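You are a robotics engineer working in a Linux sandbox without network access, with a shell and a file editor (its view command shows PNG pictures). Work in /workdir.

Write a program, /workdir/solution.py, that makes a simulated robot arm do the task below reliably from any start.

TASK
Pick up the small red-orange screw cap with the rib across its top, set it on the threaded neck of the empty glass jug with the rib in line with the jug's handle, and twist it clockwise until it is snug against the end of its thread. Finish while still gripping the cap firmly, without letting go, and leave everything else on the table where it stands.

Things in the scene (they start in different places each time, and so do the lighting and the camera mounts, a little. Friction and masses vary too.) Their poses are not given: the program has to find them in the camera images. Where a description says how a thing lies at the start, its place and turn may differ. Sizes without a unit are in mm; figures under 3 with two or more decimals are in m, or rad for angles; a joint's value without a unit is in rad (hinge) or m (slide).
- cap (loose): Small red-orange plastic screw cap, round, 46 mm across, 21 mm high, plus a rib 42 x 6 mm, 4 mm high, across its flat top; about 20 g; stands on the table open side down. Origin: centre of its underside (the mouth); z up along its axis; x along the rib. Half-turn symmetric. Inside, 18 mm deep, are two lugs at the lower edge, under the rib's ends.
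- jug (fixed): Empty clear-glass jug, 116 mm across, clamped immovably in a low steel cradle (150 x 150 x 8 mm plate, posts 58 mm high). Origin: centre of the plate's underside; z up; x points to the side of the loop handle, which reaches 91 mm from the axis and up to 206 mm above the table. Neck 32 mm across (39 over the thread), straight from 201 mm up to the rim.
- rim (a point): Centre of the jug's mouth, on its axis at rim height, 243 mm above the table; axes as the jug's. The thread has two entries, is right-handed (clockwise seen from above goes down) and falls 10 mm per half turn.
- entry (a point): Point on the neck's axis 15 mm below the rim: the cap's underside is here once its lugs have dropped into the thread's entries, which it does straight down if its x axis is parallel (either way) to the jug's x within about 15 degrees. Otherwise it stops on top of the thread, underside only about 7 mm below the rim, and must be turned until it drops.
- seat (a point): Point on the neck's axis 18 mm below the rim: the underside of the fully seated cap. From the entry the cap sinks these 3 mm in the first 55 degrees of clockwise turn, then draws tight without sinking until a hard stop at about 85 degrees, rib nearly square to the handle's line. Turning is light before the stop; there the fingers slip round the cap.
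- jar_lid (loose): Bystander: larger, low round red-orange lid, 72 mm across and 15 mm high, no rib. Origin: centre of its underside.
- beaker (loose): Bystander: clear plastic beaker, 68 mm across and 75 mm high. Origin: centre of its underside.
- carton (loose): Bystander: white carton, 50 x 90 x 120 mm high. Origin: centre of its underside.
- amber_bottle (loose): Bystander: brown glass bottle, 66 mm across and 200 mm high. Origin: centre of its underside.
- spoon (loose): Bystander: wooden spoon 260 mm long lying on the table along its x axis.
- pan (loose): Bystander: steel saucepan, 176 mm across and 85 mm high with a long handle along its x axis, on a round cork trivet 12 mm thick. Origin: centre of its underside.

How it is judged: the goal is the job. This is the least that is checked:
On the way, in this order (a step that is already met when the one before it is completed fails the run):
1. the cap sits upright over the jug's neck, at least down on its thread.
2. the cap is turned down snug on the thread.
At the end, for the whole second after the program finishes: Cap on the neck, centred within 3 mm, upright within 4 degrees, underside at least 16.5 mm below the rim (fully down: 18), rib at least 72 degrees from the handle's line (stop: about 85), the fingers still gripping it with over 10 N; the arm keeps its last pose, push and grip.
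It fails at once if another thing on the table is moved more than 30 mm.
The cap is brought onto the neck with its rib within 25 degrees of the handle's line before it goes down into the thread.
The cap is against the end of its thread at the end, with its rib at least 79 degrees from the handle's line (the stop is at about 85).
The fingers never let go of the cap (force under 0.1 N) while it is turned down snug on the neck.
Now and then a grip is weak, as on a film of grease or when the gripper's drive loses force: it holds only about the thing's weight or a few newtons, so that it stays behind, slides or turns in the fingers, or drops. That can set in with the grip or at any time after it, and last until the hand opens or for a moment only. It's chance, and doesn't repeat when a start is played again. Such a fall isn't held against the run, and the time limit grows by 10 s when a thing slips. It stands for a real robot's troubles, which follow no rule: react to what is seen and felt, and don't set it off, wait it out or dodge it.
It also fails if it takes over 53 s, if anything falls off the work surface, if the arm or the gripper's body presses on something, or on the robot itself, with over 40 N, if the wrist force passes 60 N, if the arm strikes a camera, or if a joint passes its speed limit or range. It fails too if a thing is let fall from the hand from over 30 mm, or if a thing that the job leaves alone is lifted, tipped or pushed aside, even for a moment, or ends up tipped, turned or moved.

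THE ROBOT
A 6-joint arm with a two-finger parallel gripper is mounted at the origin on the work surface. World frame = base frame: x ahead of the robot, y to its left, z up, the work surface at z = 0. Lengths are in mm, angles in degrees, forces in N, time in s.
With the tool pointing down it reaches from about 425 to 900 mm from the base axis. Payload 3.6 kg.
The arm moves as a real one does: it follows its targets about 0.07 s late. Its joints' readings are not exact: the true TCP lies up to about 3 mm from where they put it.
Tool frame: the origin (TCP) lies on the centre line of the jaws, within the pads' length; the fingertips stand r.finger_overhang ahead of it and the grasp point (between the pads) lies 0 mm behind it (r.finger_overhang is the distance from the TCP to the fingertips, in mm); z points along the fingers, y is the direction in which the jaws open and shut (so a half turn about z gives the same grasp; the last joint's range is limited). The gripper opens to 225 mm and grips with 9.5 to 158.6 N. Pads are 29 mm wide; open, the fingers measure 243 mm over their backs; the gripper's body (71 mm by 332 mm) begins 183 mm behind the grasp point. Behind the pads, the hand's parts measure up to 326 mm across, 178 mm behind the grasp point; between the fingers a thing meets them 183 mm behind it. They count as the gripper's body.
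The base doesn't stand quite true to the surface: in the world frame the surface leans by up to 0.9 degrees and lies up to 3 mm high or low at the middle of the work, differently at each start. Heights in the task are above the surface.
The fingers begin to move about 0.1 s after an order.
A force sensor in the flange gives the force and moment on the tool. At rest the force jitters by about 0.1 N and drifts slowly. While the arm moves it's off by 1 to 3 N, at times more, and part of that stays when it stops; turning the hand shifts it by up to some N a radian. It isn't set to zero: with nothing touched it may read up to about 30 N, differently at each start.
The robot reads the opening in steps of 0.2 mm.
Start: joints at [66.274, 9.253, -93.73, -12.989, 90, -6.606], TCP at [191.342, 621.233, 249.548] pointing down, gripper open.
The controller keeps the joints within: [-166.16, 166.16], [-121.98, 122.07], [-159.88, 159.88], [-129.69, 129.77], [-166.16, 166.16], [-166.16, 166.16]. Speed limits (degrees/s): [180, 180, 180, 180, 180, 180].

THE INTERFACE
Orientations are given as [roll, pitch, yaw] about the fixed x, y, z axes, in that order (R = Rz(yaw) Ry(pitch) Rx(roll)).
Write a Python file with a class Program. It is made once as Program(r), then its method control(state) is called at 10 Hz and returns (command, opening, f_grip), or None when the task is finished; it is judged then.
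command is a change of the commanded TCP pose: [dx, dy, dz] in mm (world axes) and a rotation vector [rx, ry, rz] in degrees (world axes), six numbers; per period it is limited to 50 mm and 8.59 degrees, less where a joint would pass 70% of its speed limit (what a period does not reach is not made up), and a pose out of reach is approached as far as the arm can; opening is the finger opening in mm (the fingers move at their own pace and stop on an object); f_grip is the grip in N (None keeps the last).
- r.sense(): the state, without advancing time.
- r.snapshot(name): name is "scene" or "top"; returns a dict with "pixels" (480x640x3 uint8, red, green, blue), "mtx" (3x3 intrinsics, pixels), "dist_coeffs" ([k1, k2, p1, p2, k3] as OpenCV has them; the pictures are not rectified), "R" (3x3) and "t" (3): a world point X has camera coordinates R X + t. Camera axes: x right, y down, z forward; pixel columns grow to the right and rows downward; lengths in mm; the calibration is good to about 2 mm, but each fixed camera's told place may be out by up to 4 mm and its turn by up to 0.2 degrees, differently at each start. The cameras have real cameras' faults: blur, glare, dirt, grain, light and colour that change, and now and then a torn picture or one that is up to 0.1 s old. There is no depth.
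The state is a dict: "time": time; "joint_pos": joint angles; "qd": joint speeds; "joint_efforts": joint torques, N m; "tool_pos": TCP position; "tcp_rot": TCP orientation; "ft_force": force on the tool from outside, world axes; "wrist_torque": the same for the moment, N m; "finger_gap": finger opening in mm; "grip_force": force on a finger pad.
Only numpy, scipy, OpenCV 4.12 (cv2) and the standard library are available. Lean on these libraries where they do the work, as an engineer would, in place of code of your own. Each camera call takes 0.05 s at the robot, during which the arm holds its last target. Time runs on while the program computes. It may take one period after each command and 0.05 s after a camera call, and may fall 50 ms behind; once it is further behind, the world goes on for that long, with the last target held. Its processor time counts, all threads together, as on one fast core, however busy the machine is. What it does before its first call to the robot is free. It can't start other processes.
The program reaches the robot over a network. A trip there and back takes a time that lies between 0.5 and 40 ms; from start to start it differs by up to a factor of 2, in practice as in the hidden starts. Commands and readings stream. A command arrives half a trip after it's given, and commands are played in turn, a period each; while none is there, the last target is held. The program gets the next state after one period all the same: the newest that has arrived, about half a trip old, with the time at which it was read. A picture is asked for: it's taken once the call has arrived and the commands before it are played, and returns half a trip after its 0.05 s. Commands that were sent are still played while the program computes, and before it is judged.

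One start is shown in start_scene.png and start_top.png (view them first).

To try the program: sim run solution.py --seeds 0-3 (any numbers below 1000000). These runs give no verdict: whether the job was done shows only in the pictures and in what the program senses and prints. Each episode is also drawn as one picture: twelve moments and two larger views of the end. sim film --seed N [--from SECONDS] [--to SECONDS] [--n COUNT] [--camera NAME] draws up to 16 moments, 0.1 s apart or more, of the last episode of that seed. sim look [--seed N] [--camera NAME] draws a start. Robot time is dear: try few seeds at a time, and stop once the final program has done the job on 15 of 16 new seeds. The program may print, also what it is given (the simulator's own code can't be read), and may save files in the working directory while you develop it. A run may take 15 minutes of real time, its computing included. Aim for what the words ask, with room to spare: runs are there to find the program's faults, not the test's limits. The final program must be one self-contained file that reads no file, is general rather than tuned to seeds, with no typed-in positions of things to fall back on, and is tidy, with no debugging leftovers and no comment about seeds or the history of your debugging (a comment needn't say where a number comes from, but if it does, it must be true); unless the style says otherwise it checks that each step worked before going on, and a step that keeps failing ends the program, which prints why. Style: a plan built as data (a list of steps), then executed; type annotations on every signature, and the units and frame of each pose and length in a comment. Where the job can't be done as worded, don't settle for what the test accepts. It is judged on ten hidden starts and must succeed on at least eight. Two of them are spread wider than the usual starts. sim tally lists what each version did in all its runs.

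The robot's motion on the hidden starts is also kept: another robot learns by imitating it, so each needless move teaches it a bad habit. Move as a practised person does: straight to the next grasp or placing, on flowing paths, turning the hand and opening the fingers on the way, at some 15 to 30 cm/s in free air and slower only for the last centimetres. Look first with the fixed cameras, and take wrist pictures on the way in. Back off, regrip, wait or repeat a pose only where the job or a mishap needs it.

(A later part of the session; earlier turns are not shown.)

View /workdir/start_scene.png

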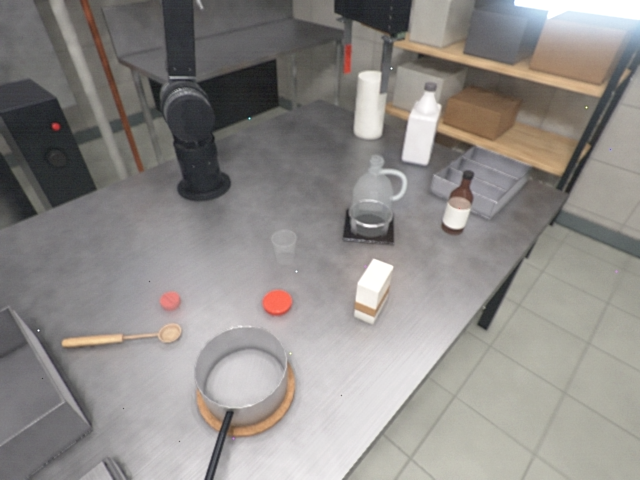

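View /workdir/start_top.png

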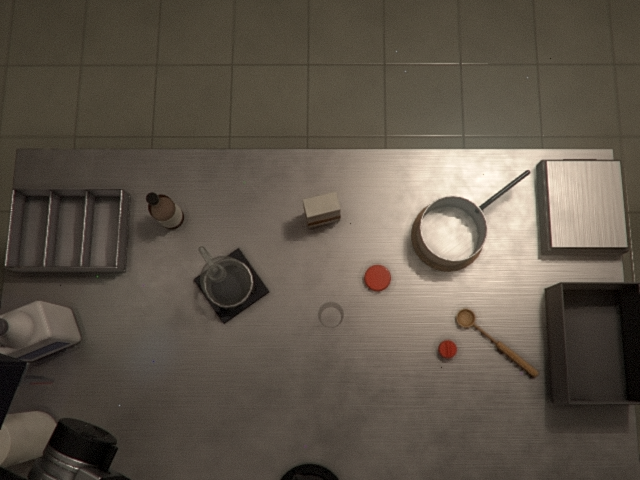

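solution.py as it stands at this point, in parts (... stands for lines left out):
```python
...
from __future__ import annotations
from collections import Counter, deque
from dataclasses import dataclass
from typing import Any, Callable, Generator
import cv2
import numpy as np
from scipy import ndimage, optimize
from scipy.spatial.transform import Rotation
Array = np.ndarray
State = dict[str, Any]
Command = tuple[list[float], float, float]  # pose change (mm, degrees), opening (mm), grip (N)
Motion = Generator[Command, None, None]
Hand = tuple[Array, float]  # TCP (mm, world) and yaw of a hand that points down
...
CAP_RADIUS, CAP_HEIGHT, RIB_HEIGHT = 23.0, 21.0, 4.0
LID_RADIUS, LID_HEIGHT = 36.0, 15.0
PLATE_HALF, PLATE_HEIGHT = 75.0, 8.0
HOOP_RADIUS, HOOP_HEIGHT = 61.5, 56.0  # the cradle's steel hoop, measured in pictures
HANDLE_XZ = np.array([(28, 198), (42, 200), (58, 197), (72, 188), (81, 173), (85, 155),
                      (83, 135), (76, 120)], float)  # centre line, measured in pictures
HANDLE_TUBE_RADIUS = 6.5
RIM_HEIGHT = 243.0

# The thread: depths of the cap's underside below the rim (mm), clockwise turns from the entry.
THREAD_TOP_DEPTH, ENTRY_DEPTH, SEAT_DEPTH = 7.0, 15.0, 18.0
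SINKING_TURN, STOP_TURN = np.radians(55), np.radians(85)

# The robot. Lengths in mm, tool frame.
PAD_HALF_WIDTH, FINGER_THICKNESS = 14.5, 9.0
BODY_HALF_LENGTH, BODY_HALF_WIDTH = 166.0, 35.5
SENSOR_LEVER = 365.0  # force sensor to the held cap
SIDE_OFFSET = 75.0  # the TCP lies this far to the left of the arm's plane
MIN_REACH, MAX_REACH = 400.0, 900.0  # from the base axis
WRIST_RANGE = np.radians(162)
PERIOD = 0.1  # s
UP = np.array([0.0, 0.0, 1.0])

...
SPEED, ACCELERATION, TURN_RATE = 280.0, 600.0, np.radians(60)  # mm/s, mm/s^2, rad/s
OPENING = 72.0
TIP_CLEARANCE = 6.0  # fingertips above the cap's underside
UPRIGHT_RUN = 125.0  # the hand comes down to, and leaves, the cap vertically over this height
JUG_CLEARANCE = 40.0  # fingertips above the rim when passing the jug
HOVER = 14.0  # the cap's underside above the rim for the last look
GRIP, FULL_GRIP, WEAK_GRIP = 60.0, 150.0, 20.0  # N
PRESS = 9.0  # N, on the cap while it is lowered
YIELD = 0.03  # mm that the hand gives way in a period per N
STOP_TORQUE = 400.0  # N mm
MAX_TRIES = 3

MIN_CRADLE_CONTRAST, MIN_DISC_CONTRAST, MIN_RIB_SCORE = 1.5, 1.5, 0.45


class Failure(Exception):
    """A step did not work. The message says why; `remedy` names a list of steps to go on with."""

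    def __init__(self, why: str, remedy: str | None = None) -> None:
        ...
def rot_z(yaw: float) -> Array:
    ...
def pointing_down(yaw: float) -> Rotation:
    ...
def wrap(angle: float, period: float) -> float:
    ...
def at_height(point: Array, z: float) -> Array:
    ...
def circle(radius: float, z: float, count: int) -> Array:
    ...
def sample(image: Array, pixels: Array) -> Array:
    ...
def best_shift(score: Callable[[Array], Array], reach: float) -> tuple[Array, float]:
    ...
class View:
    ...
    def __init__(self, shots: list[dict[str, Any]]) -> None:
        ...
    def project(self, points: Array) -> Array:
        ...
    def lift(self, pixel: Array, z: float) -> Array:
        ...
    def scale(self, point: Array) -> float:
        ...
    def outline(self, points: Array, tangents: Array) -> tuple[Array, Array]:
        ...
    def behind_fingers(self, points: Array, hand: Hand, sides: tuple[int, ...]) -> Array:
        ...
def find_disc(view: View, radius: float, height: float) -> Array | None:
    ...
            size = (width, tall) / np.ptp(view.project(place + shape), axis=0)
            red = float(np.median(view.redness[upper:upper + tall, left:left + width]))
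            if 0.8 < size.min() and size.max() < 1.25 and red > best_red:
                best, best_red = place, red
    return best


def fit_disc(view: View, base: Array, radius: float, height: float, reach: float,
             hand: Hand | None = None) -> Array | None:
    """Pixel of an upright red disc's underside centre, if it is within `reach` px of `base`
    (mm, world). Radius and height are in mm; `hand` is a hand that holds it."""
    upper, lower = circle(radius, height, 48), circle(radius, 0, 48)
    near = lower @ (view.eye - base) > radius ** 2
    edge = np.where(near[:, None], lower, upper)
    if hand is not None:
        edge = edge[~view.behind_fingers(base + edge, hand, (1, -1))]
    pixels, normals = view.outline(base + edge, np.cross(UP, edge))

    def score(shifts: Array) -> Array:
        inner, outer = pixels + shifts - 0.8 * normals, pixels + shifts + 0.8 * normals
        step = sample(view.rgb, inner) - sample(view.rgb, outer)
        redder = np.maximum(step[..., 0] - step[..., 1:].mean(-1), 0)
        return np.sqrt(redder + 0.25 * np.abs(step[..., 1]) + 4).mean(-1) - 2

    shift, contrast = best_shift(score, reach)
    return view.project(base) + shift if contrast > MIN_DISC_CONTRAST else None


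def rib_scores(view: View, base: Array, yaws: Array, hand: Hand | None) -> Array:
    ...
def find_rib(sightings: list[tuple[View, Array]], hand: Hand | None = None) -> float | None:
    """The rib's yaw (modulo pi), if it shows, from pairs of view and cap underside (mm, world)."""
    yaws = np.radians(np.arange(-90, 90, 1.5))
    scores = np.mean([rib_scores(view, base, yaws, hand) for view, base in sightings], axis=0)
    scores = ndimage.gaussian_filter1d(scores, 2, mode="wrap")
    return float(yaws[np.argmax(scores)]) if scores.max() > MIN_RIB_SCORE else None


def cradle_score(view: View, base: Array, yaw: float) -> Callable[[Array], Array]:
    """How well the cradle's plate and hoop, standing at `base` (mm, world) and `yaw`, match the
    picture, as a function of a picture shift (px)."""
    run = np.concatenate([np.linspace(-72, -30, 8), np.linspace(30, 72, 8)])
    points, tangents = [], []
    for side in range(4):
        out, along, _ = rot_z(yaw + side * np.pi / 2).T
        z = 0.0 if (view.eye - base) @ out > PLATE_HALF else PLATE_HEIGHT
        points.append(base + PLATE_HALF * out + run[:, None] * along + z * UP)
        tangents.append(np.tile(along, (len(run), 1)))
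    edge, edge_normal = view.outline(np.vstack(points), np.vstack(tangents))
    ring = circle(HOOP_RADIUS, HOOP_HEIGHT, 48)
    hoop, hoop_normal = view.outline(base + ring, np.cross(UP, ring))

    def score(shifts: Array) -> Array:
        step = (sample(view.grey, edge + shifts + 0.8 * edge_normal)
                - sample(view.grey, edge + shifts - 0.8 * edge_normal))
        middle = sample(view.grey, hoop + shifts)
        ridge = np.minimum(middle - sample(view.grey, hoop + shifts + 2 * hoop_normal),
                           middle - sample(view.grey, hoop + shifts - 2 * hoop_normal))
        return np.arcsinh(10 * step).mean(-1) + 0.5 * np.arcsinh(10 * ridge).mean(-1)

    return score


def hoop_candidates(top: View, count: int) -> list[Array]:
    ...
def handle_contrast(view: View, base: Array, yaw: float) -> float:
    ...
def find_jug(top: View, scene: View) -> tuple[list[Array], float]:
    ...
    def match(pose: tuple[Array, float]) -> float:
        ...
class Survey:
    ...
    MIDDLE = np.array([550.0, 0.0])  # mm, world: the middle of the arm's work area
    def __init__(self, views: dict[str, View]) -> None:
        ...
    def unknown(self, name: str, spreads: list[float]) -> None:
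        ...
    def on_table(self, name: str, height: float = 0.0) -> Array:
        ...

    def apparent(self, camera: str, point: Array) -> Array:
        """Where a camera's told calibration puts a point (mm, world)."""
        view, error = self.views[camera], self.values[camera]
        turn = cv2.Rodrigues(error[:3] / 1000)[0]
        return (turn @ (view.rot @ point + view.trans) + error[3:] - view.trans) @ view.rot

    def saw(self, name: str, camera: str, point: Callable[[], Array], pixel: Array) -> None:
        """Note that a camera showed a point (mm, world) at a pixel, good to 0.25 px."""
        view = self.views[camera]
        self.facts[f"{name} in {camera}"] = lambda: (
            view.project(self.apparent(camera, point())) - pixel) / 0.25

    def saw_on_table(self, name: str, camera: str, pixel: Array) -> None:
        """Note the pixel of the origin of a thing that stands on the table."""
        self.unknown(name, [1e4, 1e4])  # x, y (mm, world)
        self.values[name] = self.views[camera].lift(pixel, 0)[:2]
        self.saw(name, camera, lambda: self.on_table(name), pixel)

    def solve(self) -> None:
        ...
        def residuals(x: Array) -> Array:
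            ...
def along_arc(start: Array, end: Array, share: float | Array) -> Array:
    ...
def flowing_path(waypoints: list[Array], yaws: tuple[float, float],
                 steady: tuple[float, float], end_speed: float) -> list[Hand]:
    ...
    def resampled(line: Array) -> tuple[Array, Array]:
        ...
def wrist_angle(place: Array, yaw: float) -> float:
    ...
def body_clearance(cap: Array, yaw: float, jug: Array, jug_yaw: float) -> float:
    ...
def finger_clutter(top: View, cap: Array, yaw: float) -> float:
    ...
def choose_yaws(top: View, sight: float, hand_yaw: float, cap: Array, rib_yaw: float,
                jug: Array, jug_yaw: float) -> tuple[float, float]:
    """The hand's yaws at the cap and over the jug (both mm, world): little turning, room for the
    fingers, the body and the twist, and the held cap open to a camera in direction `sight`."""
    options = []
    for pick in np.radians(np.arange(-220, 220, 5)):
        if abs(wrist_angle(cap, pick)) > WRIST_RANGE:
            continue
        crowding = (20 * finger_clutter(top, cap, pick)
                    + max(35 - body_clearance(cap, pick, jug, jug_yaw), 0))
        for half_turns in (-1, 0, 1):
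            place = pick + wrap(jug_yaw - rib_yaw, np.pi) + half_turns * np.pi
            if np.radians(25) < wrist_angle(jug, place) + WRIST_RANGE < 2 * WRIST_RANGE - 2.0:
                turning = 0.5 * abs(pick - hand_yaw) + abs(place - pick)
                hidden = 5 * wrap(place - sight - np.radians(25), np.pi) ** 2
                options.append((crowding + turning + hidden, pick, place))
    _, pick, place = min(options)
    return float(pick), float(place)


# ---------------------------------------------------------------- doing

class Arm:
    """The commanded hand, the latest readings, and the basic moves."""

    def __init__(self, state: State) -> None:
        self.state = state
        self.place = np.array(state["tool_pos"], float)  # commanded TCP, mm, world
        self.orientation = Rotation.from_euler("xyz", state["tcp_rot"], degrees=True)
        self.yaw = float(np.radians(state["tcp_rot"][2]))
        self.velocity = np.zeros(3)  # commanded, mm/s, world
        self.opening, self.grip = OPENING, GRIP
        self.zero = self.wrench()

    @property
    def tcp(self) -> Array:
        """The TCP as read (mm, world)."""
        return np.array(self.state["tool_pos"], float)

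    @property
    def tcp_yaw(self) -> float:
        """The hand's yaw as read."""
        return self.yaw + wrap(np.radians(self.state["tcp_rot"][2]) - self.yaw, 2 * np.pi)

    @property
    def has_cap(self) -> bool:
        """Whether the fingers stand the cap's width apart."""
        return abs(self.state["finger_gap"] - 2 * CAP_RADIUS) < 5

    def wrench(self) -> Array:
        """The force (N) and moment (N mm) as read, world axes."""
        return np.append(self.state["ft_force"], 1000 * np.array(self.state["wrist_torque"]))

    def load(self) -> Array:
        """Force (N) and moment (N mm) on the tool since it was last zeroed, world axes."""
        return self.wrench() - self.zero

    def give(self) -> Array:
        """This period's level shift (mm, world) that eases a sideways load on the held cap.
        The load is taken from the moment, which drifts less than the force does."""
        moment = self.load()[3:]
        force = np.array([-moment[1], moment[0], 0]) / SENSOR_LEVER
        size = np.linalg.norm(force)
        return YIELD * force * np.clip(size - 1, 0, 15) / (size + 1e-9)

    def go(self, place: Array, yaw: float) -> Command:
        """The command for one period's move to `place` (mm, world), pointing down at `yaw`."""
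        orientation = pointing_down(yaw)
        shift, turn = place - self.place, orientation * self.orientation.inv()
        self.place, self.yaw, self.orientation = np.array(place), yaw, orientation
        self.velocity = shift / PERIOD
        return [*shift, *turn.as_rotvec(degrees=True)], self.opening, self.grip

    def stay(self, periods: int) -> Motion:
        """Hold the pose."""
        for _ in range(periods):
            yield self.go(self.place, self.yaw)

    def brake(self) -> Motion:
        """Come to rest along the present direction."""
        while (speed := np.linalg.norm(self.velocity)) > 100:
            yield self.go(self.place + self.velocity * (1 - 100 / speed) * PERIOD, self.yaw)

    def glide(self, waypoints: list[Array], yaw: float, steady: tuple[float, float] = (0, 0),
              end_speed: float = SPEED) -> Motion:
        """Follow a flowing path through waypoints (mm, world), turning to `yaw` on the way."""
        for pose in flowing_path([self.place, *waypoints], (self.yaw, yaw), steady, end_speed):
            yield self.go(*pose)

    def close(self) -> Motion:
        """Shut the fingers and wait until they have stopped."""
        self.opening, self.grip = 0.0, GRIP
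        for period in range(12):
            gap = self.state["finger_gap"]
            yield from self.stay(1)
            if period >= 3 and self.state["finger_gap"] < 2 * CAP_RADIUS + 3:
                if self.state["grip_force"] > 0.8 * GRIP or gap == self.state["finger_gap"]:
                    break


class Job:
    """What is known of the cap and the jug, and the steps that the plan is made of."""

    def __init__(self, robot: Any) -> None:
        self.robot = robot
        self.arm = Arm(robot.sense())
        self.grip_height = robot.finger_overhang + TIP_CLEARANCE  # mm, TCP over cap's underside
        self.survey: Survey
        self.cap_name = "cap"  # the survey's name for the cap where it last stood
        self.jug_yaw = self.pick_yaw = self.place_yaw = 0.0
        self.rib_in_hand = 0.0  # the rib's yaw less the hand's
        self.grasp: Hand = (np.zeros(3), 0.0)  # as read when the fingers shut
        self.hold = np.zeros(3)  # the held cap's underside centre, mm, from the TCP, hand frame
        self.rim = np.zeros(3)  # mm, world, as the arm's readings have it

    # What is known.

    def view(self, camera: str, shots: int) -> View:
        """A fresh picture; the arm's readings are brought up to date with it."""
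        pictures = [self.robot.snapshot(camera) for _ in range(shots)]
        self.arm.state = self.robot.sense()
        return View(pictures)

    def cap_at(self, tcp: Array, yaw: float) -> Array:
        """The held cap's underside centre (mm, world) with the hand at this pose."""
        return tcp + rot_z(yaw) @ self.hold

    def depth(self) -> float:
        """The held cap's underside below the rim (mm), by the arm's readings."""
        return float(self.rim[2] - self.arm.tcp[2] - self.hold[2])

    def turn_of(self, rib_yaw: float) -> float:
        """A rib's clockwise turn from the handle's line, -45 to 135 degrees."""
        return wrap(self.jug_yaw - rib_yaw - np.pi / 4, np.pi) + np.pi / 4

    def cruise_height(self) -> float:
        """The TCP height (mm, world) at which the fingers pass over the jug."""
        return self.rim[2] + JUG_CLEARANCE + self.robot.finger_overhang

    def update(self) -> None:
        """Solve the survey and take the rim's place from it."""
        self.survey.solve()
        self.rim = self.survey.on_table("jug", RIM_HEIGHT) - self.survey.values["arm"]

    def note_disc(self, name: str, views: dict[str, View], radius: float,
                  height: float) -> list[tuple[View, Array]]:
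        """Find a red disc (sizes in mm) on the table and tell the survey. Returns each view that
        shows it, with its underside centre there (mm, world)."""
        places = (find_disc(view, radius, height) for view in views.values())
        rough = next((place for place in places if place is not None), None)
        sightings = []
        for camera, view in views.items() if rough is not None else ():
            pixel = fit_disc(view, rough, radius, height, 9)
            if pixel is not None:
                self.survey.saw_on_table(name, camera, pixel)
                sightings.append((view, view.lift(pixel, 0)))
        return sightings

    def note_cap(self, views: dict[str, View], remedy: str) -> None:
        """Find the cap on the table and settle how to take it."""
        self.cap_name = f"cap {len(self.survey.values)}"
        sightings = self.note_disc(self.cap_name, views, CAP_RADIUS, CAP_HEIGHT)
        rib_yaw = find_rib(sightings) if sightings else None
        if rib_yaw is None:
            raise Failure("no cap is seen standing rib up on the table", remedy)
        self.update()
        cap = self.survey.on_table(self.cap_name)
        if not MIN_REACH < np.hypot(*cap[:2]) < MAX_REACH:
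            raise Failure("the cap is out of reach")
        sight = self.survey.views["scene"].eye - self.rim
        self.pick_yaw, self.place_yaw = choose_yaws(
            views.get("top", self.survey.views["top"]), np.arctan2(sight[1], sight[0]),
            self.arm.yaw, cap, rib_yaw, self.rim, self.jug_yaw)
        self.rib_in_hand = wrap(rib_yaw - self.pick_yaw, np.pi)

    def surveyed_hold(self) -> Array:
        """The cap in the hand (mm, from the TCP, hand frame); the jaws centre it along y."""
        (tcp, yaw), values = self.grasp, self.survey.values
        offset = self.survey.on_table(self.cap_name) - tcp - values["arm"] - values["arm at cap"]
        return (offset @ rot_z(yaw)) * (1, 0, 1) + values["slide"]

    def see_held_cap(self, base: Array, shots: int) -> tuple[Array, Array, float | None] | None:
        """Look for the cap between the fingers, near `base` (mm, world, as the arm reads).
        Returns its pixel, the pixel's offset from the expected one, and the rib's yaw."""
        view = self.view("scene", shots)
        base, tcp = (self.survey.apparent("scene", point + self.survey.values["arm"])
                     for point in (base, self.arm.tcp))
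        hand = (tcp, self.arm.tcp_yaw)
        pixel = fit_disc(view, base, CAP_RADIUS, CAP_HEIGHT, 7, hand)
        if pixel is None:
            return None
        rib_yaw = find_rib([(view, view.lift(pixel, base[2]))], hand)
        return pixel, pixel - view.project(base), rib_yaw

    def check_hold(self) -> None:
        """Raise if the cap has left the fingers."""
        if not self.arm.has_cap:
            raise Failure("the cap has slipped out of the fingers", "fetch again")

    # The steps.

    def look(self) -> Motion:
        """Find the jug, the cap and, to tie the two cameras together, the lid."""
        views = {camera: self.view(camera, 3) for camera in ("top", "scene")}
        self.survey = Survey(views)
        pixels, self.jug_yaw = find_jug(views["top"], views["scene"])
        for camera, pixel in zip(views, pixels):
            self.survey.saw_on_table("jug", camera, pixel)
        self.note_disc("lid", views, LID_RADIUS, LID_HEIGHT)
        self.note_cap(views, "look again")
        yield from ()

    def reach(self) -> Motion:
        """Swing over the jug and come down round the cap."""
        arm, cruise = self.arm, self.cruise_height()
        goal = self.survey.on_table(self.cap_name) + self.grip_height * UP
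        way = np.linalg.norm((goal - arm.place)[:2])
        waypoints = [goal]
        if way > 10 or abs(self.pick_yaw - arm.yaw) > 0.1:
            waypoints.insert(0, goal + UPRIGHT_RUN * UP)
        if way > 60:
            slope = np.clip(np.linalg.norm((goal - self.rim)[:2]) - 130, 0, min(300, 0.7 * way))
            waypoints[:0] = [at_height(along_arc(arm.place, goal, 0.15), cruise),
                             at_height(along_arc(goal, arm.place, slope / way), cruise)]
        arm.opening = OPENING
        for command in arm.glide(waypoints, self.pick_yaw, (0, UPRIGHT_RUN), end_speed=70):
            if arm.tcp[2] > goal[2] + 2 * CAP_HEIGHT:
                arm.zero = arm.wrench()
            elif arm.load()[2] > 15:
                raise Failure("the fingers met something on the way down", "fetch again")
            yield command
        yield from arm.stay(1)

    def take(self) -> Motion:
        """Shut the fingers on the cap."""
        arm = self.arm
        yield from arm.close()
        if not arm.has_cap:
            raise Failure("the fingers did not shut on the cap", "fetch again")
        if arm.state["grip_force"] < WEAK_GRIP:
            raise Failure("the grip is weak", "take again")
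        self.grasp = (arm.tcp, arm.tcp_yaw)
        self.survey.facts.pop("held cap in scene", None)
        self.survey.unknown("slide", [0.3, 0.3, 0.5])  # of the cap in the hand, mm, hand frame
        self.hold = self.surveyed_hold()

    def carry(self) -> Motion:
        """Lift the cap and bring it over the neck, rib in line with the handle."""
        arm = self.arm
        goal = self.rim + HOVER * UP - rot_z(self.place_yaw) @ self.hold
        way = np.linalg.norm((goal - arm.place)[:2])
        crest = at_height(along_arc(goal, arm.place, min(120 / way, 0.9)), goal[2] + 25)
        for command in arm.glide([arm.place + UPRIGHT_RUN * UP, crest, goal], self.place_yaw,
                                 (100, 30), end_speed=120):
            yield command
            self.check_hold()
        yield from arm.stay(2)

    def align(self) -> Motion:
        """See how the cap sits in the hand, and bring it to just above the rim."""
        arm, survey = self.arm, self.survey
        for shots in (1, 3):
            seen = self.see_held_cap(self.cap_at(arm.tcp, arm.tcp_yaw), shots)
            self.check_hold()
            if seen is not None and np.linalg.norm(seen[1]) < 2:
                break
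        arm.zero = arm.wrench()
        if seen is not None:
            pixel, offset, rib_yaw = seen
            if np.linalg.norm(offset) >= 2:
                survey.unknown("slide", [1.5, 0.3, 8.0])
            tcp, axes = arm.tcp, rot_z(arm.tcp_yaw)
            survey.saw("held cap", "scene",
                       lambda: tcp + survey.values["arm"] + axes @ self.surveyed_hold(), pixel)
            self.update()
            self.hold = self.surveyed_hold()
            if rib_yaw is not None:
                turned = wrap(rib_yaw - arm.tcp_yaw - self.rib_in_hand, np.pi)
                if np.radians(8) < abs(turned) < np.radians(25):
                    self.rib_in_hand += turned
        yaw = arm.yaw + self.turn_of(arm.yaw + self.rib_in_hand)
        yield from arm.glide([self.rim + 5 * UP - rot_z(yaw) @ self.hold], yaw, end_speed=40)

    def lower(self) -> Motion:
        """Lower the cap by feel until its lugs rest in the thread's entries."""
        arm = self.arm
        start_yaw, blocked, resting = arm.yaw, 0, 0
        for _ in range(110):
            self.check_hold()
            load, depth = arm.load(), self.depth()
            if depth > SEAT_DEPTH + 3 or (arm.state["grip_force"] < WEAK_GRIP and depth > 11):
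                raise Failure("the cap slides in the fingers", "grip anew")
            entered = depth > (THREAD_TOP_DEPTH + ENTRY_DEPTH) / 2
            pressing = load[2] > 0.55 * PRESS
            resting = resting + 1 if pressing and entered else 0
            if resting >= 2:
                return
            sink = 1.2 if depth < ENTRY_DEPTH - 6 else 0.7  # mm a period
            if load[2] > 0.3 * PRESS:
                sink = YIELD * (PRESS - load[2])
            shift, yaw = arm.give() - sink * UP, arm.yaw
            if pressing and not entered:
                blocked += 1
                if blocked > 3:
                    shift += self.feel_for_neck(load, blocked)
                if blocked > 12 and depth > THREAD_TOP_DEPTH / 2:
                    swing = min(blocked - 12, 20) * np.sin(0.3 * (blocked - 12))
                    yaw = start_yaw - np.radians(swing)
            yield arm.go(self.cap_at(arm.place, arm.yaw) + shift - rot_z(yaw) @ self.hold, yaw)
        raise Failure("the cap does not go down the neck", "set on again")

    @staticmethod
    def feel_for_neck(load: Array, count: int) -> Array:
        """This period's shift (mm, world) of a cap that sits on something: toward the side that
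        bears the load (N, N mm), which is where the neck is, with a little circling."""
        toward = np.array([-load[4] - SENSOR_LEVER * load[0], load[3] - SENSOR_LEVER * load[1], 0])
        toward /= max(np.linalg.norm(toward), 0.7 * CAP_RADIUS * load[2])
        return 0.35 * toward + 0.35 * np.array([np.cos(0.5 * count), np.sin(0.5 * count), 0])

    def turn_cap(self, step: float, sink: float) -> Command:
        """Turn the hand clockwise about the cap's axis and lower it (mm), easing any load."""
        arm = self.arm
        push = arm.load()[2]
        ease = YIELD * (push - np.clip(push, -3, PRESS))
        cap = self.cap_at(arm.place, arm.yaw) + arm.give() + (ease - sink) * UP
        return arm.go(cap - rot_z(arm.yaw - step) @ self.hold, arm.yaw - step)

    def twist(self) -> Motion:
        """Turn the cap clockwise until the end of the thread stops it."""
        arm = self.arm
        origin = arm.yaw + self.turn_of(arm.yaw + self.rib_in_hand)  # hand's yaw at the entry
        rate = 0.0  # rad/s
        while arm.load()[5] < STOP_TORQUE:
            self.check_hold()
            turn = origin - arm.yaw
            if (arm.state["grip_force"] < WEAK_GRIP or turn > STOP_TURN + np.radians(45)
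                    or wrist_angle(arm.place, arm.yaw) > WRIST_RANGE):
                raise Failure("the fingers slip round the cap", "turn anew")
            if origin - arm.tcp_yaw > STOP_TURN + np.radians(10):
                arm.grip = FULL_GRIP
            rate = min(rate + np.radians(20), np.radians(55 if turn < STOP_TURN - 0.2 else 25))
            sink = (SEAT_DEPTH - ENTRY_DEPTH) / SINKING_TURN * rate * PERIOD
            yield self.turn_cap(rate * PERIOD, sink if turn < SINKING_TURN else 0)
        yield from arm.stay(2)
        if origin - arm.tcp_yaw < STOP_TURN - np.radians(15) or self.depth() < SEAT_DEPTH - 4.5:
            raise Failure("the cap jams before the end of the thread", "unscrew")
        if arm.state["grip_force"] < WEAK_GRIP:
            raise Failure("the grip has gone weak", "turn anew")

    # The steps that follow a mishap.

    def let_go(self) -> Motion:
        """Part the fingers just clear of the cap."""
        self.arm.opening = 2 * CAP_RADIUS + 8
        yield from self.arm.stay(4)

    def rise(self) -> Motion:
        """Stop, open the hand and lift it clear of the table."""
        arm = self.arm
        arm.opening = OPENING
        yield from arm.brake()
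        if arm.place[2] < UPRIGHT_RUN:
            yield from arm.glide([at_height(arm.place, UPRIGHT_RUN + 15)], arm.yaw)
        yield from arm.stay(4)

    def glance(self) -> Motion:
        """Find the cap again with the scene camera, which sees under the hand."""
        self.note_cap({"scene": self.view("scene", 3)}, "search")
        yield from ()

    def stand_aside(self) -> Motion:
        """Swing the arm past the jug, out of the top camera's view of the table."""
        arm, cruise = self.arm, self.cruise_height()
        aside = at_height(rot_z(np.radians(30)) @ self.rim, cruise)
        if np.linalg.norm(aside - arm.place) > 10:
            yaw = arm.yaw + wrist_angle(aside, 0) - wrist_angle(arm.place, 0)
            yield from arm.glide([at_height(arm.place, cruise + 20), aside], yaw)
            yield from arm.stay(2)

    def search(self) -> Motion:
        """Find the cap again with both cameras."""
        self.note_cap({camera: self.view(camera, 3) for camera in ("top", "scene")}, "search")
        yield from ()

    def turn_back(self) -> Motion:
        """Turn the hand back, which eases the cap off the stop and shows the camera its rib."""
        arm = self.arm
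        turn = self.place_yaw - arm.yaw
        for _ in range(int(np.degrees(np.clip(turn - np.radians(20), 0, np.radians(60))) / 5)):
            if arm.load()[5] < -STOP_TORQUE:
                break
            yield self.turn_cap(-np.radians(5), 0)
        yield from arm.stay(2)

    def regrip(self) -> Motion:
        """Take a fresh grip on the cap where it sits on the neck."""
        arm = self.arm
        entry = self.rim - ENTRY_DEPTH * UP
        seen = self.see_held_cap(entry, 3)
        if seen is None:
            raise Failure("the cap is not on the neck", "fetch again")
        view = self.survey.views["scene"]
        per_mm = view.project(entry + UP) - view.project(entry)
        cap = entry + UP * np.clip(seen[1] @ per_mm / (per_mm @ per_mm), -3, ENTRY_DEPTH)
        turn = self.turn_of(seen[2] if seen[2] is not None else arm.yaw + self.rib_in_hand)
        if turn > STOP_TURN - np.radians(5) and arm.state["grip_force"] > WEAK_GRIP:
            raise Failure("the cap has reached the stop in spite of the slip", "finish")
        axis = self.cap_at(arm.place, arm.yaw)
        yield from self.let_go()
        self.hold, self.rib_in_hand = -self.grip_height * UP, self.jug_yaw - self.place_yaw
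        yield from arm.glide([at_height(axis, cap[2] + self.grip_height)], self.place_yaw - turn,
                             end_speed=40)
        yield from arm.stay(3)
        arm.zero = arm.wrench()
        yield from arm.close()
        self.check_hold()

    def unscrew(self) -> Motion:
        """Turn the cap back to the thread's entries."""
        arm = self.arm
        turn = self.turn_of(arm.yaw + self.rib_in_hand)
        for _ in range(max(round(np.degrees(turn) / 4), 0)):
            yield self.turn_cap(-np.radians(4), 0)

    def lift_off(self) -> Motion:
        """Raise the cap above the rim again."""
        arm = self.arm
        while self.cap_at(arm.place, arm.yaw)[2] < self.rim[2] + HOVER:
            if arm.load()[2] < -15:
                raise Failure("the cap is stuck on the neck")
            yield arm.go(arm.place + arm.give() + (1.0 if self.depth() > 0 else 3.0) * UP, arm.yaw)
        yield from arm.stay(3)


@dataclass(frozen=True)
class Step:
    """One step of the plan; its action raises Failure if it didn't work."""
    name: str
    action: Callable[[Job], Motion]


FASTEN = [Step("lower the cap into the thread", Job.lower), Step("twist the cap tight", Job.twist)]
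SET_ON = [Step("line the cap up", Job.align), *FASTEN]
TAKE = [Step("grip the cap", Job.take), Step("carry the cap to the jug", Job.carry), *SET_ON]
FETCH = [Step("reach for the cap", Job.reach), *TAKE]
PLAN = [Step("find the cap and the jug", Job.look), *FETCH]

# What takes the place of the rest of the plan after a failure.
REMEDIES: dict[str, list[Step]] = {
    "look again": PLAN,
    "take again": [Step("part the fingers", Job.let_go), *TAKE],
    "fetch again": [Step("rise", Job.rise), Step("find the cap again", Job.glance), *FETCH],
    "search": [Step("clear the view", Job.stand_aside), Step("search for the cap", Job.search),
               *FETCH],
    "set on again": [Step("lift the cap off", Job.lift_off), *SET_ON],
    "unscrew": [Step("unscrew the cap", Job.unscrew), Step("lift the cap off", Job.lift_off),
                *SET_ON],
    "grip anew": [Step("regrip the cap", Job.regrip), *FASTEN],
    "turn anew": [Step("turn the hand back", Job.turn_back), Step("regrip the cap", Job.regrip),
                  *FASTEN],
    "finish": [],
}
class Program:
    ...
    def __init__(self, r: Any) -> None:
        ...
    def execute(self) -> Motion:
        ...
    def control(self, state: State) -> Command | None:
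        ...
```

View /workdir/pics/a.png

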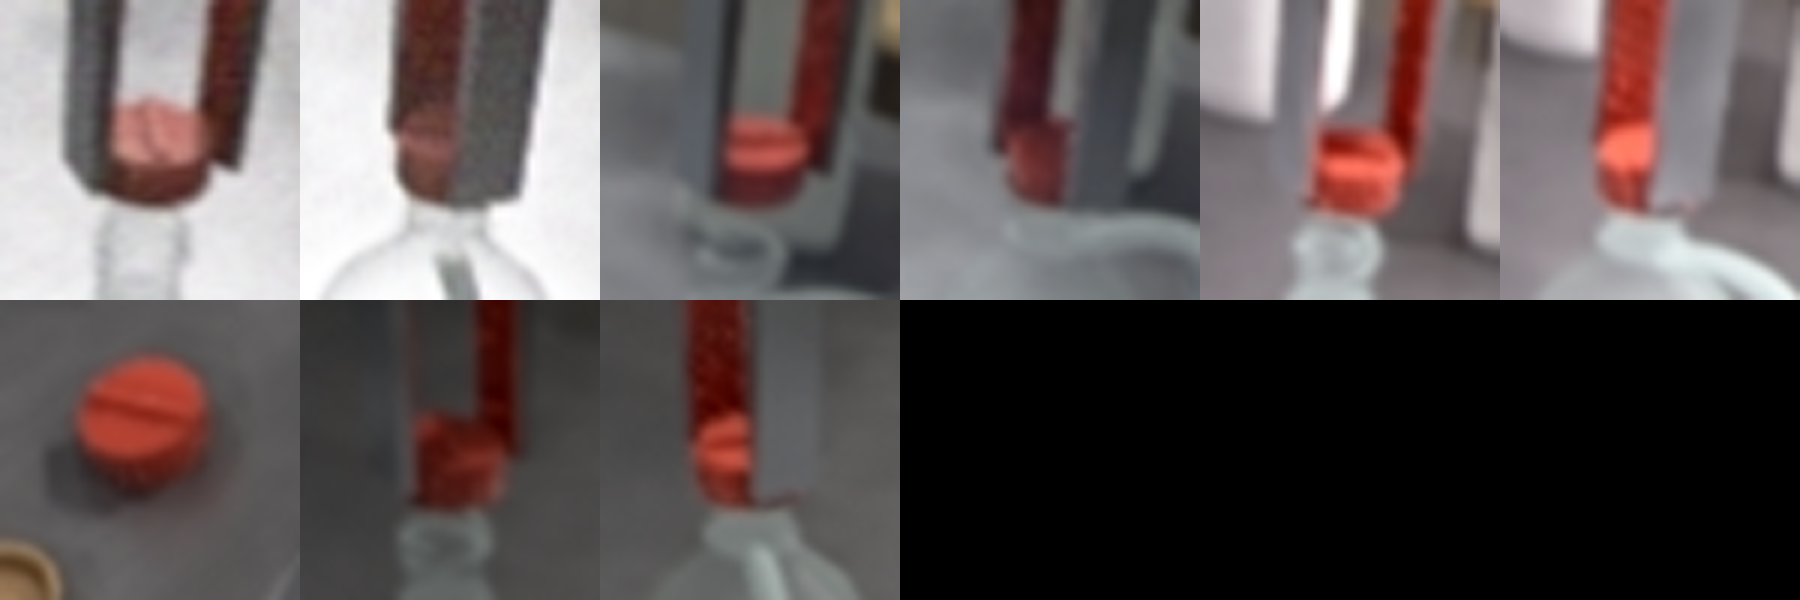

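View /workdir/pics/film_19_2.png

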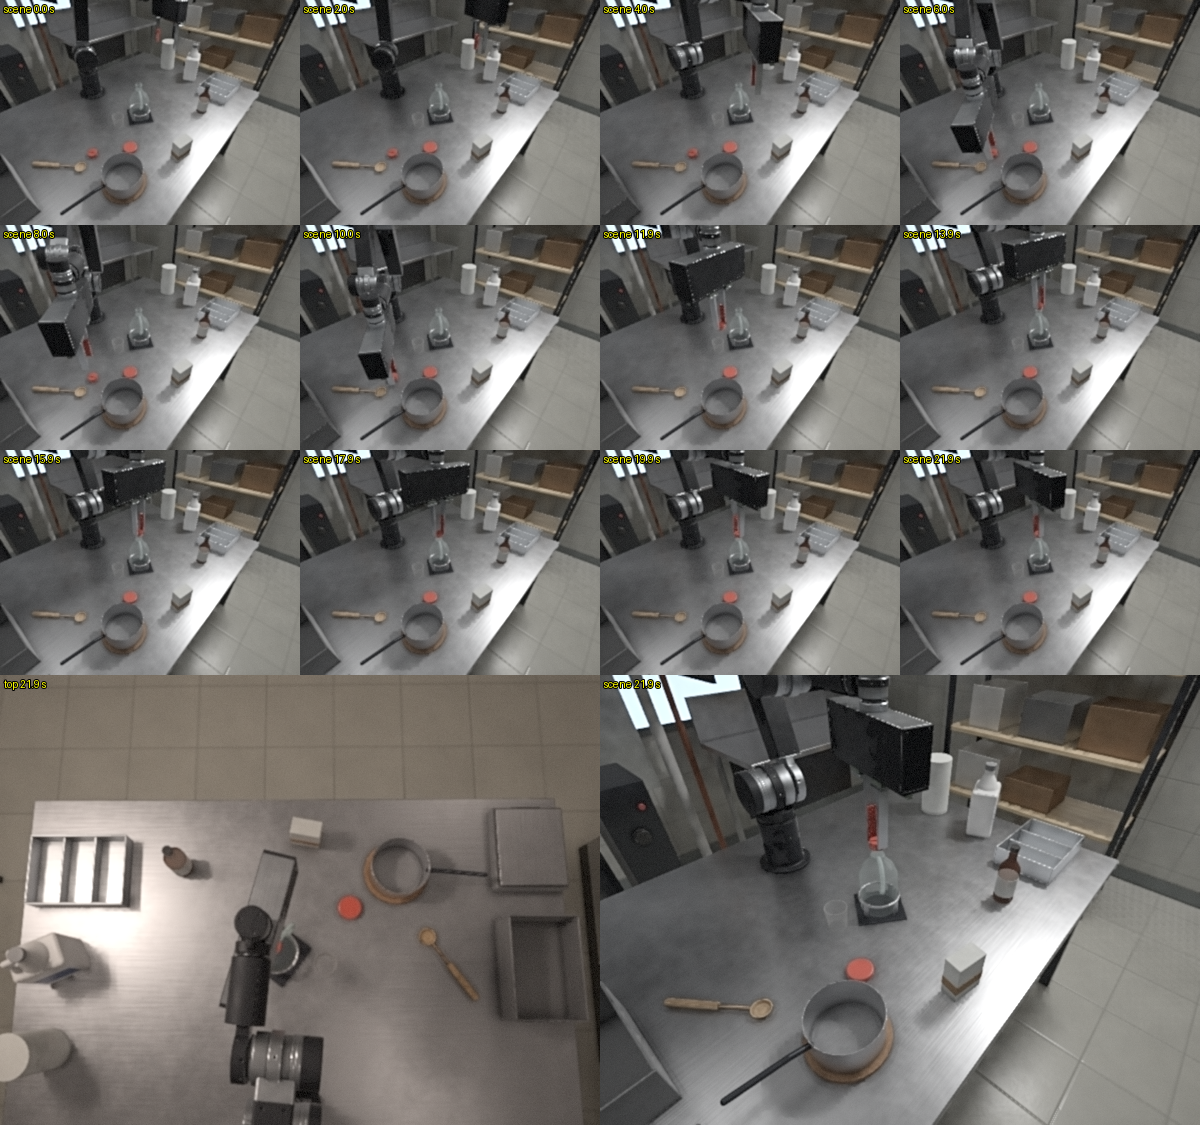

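```bash
cd /workdir; cat > a4.py <<'E'
import pickle,sys,numpy as np,cv2,glob
from solution import *
L=[]
items=[]
for k in ['9380_81595','9379_83618','9385_81585','9383_97551']:
    d=pickle.load(open(f'data/r{k}.pkl','rb'))
    ps=[p for p in d['pics'][6:] if p[1]['tool_pos'][2]>200]
    items+= [(ps[0][1],[ps[0][2]]),(ps[-1][1],[p[2] for p in ps[-3:]])]
for k in (13,14):
    d=pickle.load(open(f'data/e{k}.pkl','rb')); items.append((d['pics'][1][1],[d['pics'][1][2]]))
for s,sh in items:
    v=View(sh); tcp=s['tool_pos']; yaw=np.radians(s['tcp_rot'][2]); A=rot_z(yaw)
    u=np.cross(UP,v.eye-tcp); u/=np.linalg.norm(u)
    X,Z=np.meshgrid(np.arange(-55,55,.3),np.arange(130,-50,-.3))
    im=cv2.remap(sh[0]['pixels'][:,:,::-1].copy(),v.project(tcp+X[...,None]*u+Z[...,None]*UP).astype(np.float32),None,cv2.INTER_CUBIC)
    im=cv2.normalize(im,None,0,255,cv2.NORM_MINMAX)
    h=s['finger_gap']/2
    for x in(-14.5,14.5):
        for y in (-h-9,-h,h,h+9):
            for z in (-11,40,80):
                P=tcp+A@[x,y,z]; w=P-v.eye; n=np.cross(u,UP); Q=v.eye+w*((tcp-v.eye)@n)/(w@n)-tcp
                cv2.circle(im,(int((Q@u+55)/.3),int((130-Q[2])/.3)),2,(0,255,0) if x>0 else (255,255,0),-1)
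    L.append(im)
cv2.imwrite('pics/a.png',np.vstack([np.hstack(L[:5]),np.hstack(L[5:])]))
E
python3 a4.py
```

View /workdir/pics/a.png

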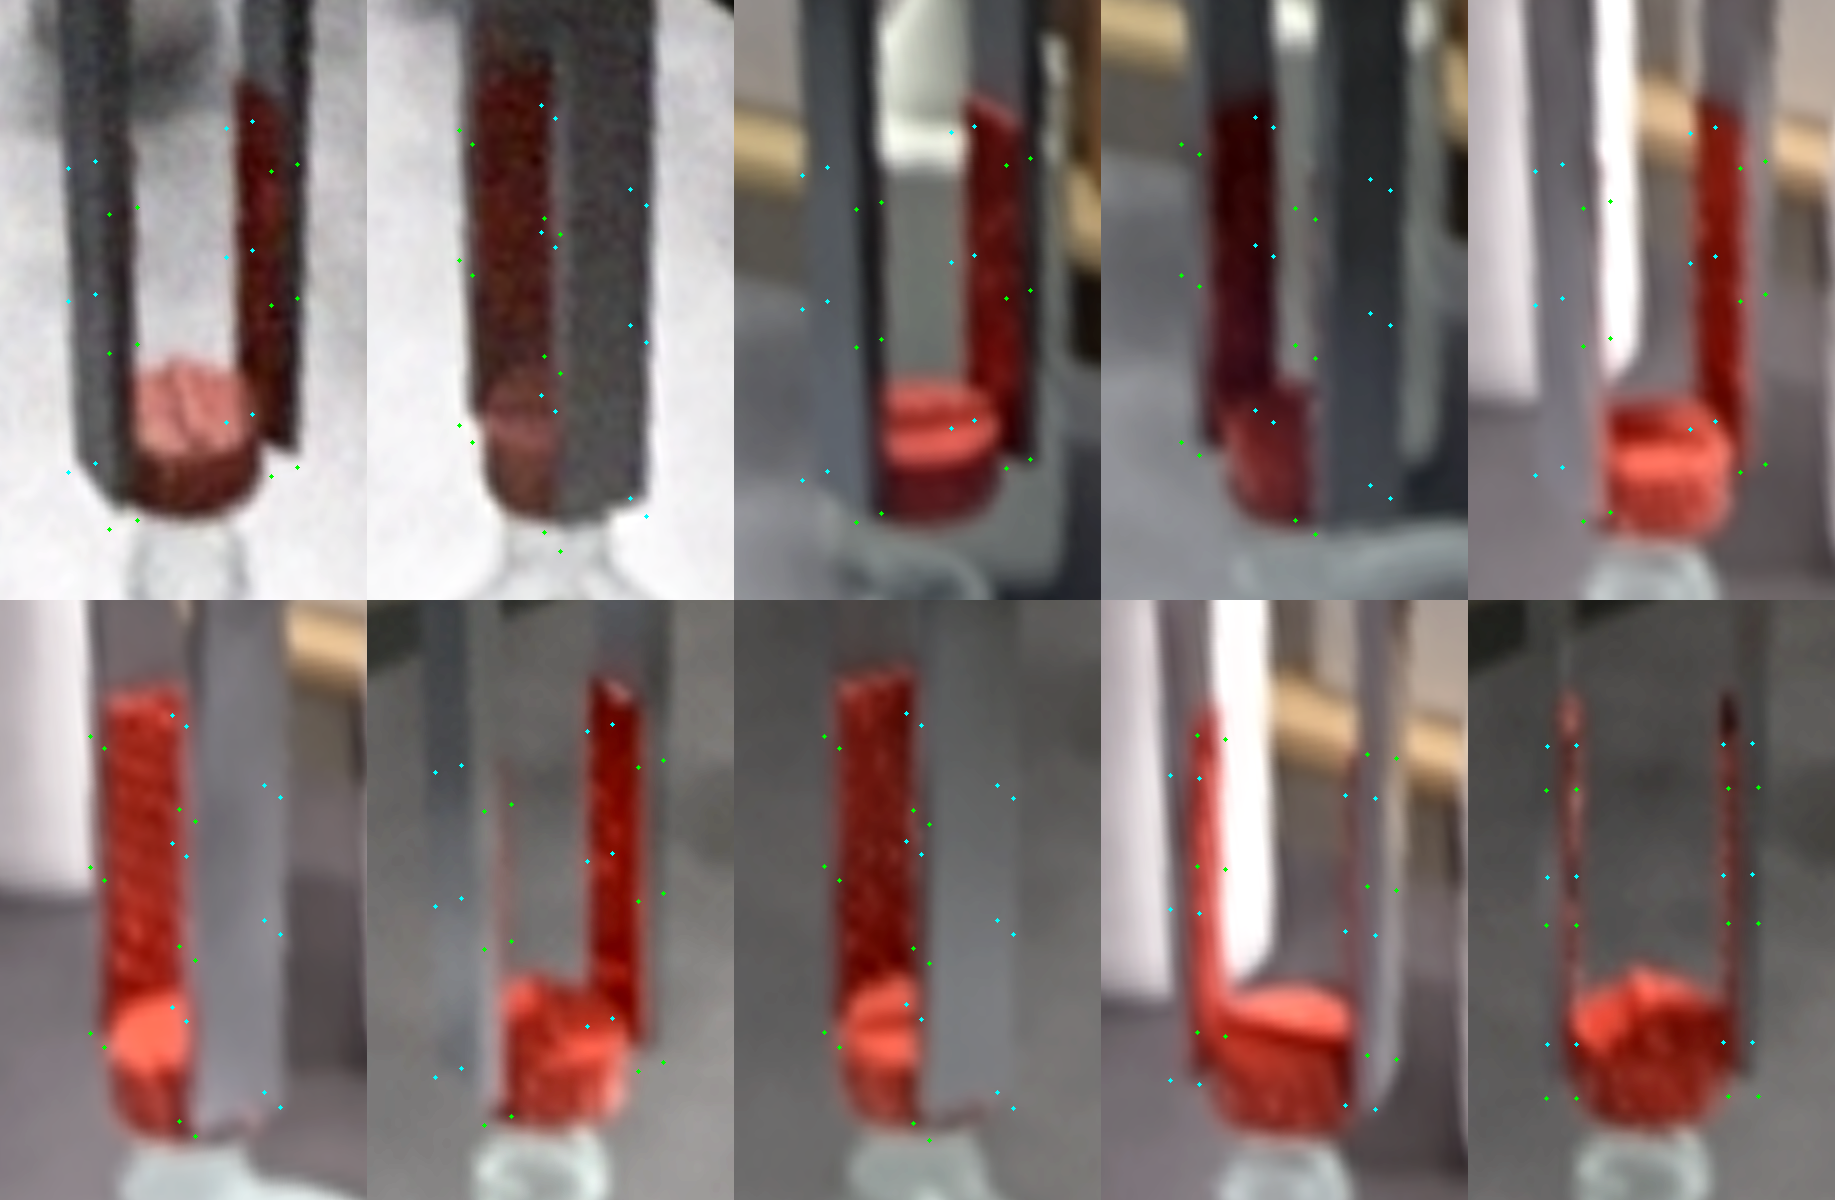

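```bash
cd /workdir; python3 - <<'E'
s=open('solution.py').read()
def rep(a,b,new=None):
    global s
    if new is None:
        assert s.count(a)==1,(s.count(a),a); s=s.replace(a,b)
    else:
        i=s.index(a); j=s.index(b,i); s=s[:i]+new+s[j:]
rep("PAD_HALF_WIDTH, FINGER_THICKNESS = 14.5, 9.0\n","PAD_HALF_WIDTH, FINGER_THICKNESS = 14.5, 9.0\nPAD_TOP = 89.0  # the red pads end this far behind the TCP, measured in pictures\n")
rep("def fit_disc(","def cradle_score(",'''def fit_red(view: View, origin: Array, points: Array, tangents: Array, reach: float) -> Array | None:
    """Pixel of the origin of a red thing with this outline (all mm, world; anticlockwise as the
    camera sees it), if the outline is found within `reach` px."""
    pixels, normals = view.outline(points, tangents)

    def score(shifts: Array) -> Array:
        inner, outer = pixels + shifts - 0.8 * normals, pixels + shifts + 0.8 * normals
        step = sample(view.rgb, inner) - sample(view.rgb, outer)
        redder = np.maximum(step[..., 0] - step[..., 1:].mean(-1), 0)
        return np.sqrt(redder + 0.25 * np.abs(step[..., 1]) + 4).mean(-1) - 2

    shift, contrast = best_shift(score, reach)
    return view.project(origin) + shift if contrast > MIN_RED_CONTRAST else None


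def fit_disc(view: View, base: Array, radius: float, height: float, reach: float,
             hand: Hand | None = None) -> Array | None:
    """Pixel of an upright red disc's underside centre, if it is within `reach` px of `base`
    (mm, world). Radius and height are in mm; `hand` is a hand that holds it."""
    upper, lower = circle(radius, height, 48), circle(radius, 0, 48)
    near = lower @ (view.eye - base) > radius ** 2
    edge = np.where(near[:, None], lower, upper)
    if hand is not None:
        edge = edge[~view.behind_fingers(base + edge, hand, (1, -1))]
    return fit_red(view, base, base + edge, np.cross(UP, edge), reach)


def fit_pad(view: View, hand: Hand) -> Array | None:
    """Pixel of the TCP of a hand shut on the cap, from the red pad that faces the camera."""
    tcp, yaw = hand
    right, away, _ = rot_z(yaw).T
    if away @ (tcp - view.eye) < 0:
        right, away = -right, -away
    middle = tcp + (CAP_RADIUS + 0.5) * away
    rise = np.linspace(25, PAD_TOP - 5, 12)[:, None] * UP
    width = np.linspace(-10, 10, 12)[:, None] * right
    points = middle + np.vstack([rise + PAD_HALF_WIDTH * right, width + PAD_TOP * UP,
                                 rise - PAD_HALF_WIDTH * right])
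    tangents = np.repeat([UP, -right, -UP], 12, axis=0)
    edge_on = abs(away @ (tcp - view.eye)) < 0.22 * np.linalg.norm(tcp - view.eye)
    if edge_on or view.behind_fingers(points, hand, (1,)).any():
        return None
    return fit_red(view, tcp, points, tangents, 4)


def rib_scores(view: View, base: Array, yaws: Array) -> Array:
    """For each yaw, the share of the shading on the cap's top that a rib at that yaw explains.
    `base` is the cap's underside centre (mm, world) as this view has it."""
    along, across = np.meshgrid(np.linspace(-14, 14, 15), np.linspace(-9, 9, 19))
    cos, sin = np.cos(yaws)[:, None, None], np.sin(yaws)[:, None, None]
    x, y = along * cos - across * sin, along * sin + across * cos
    points = base + np.stack([x, y, np.full_like(x, CAP_HEIGHT + RIB_HEIGHT / 2)], -1)
    patch = sample(view.grey, view.project(points))
    patch -= ndimage.uniform_filter1d(patch, 9, axis=1, mode="nearest")
    striped = np.mean(patch.mean(2) ** 2, axis=1)
    return striped / (np.mean(patch ** 2, axis=(1, 2)).max() + 1e-6)


def find_rib(sightings: list[tuple[View, Array]]) -> float | None:
    """The rib's yaw (modulo pi), if it shows, from pairs of view and cap underside (mm, world)."""
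    yaws = np.radians(np.arange(-90, 90, 1.5))
    scores = np.mean([rib_scores(view, base, yaws) for view, base in sightings], axis=0)
    scores = ndimage.gaussian_filter1d(scores, 2, mode="wrap")
    return float(yaws[np.argmax(scores)]) if scores.max() > MIN_RIB_SCORE else None


''')
rep("MIN_CRADLE_CONTRAST, MIN_DISC_CONTRAST,","MIN_CRADLE_CONTRAST, MIN_RED_CONTRAST,")
rep("    def saw(self","    def saw_on_table",'''    def saw(self, name: str, camera: str, point: Callable[[], Array], pixel: Array,
            spread: tuple[float, float] = (0.25, 0.25)) -> None:
        """Note that a camera showed a point (mm, world) at a pixel, good to `spread` px."""
        view = self.views[camera]
        self.facts[f"{name} in {camera}"] = lambda: (
            view.project(self.apparent(camera, point())) - pixel) / spread

''')
rep("    def see_held_cap(","    def check_hold",'''    def in_scene(self, point: Array) -> Array:
        """Where the scene camera's calibration puts a point as the arm reads it (mm, world)."""
        return self.survey.apparent("scene", point + self.survey.values["arm"])

    def cap_rise(self, view: View, base: Array) -> float | None:
        """How far (mm) above `base` (mm, world) the cap is seen between the fingers, if it is."""
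        base, hand = self.in_scene(base), (self.in_scene(self.arm.tcp), self.arm.tcp_yaw)
        pixel = fit_disc(view, base, CAP_RADIUS, CAP_HEIGHT, 6, hand)
        if pixel is None:
            return None
        per_mm = view.project(base + UP) - view.project(base)
        return float((pixel - view.project(base)) @ per_mm / (per_mm @ per_mm))

''')
rep('''        self.survey.facts.pop("held cap in scene", None)
        self.survey.unknown("slide", [0.3, 0.3, 0.5])  # of the cap in the hand, mm, hand frame
''','')
rep('''return (offset @ rot_z(yaw)) * (1, 0, 1) + values["slide"]''','return (offset @ rot_z(yaw)) * (1, 0, 1)')
rep("    def align(self)","    def lower(self)",'''    def align(self) -> Motion:
        """See where the hand is and how the cap sits in it; bring the cap just above the rim."""
        arm, survey = self.arm, self.survey
        view = self.view("scene", 1)
        arm.zero, tcp = arm.wrench(), arm.tcp
        pixel = fit_pad(view, (self.in_scene(tcp), arm.tcp_yaw))
        if pixel is not None and np.linalg.norm(pixel - view.project(self.in_scene(tcp))) < 3:
            survey.saw("hand", "scene", lambda: tcp + survey.values["arm"], pixel, (0.3, 0.5))
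            self.update()
        self.hold = self.surveyed_hold()
        rise = self.cap_rise(view, self.cap_at(tcp, arm.tcp_yaw))
        if rise is not None and rise < -4:
            rise = self.cap_rise(self.view("scene", 3), self.cap_at(arm.tcp, arm.tcp_yaw))
            self.hold[2] += min(rise or 0, 0)  # it has slid down between the pads
        self.check_hold()
        yield from arm.glide([self.rim + 6 * UP - rot_z(arm.yaw) @ self.hold], arm.yaw,
                             end_speed=40)

''')
open('solution.py','w').write(s)
E
cat > t2.py <<'E'
import pickle,sys,numpy as np,glob,os
from solution import *
np.set_printoptions(suppress=True,linewidth=200,precision=1)
class R:
    finger_overhang=11.
    def __init__(s,d): s.d=d; s.i=0; s.st=d['pics'][0][1]
    def sense(s): return s.st
    def snapshot(s,n):
        m,s.st,a=s.d['pics'][s.i]; s.i+=1; assert m==n; return a
E_=[]
for f in sorted(glob.glob('data/r*.pkl'),key=os.path.getmtime):
    d=pickle.load(open(f,'rb')); r=R(d); j=Job(r); list(j.look()); log=d['log']; tags=[l[0] for l in log]
    if 'twist' not in tags or 'regrip' in tags or 'stand_aside' in tags or tags.count('hook'): continue
    if 'rise' in tags: list(j.glance())
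    i=max(i for i in range(1,len(log)) if tags[i]=='carry' and tags[i-1]=='take'); st=log[i][1]
    j.grasp=(st['tool_pos'],np.radians(st['tcp_rot'][2])); j.hold=j.surveyed_hold(); j.arm.yaw=j.place_yaw
    tw=[l for l in log if l[0]=='twist']
    # truth: positions corrected for side load at 12 N/mm
    def err():
        e=np.array([j.cap_at(l[1]['tool_pos'],np.radians(l[1]['tcp_rot'][2]))-j.rim+np.array([-l[4][4],l[4][3],0])/365/12 for l in tw])
        return np.r_[e[:4,:2].mean(0),e[-4:,:2].mean(0),e[-1,2]+18]
    e0=err()
    v=j.view('scene',1); tcp=j.arm.tcp; j.arm.yaw=np.radians(j.arm.state['tcp_rot'][2]); px=fit_pad(v,(j.in_scene(tcp),j.arm.tcp_yaw))
    off=None
    if px is not None:
        off=px-v.project(j.in_scene(tcp)); j.survey.saw('hand','scene',lambda:tcp+j.survey.values['arm'],px,(.3,.5)); j.update(); j.hold=j.surveyed_hold()
    e1=err(); E_.append([e0,e1])
    print(f[6:-4],e0,e1,'pad',off,'rise',round(j.cap_rise(v,j.cap_at(tcp,j.arm.tcp_yaw)) or 99,1),'stop',round(np.degrees(log[-1][6])))
E_=np.array(E_); print(E_.mean(0),E_.std(0))
E
python3 t2.py
```

```text
9385_81585 [-0.4  0.2 -2.4  0.3  0.1] [-0.6  1.6 -4.5  1.1  0.4] pad [ 0.2 -1.9] rise -2.0 stop 90
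9380_81595 [ 1.2 -2.3  0.9 -2.  -1.1] [ 1.5  1.8  2.1  2.4 -1.2] pad [ 1.4 -1.4] rise -0.3 stop 87
9379_83618 [ 3.3 -4.2 -1.1 -5.4 -1.9] [ 0.7  2.4  1.7  3.3 -1.6] pad [ 1.8 -2.1] rise -0.1 stop 85
9383_97551 [ 0.4 -2.6 -1.9 -2.3  1.8] [-1.8  0.2 -3.2  1.4  2.1] pad [ 0.4 -2.2] rise -3.1 stop 105
[[ 1.1 -2.2 -1.1 -2.3 -0.3]
 [-0.1  1.5 -1.   2.  -0. ]] [[1.3 1.6 1.3 2.  1.4]
 [1.3 0.8 2.9 0.9 1.5]]
```

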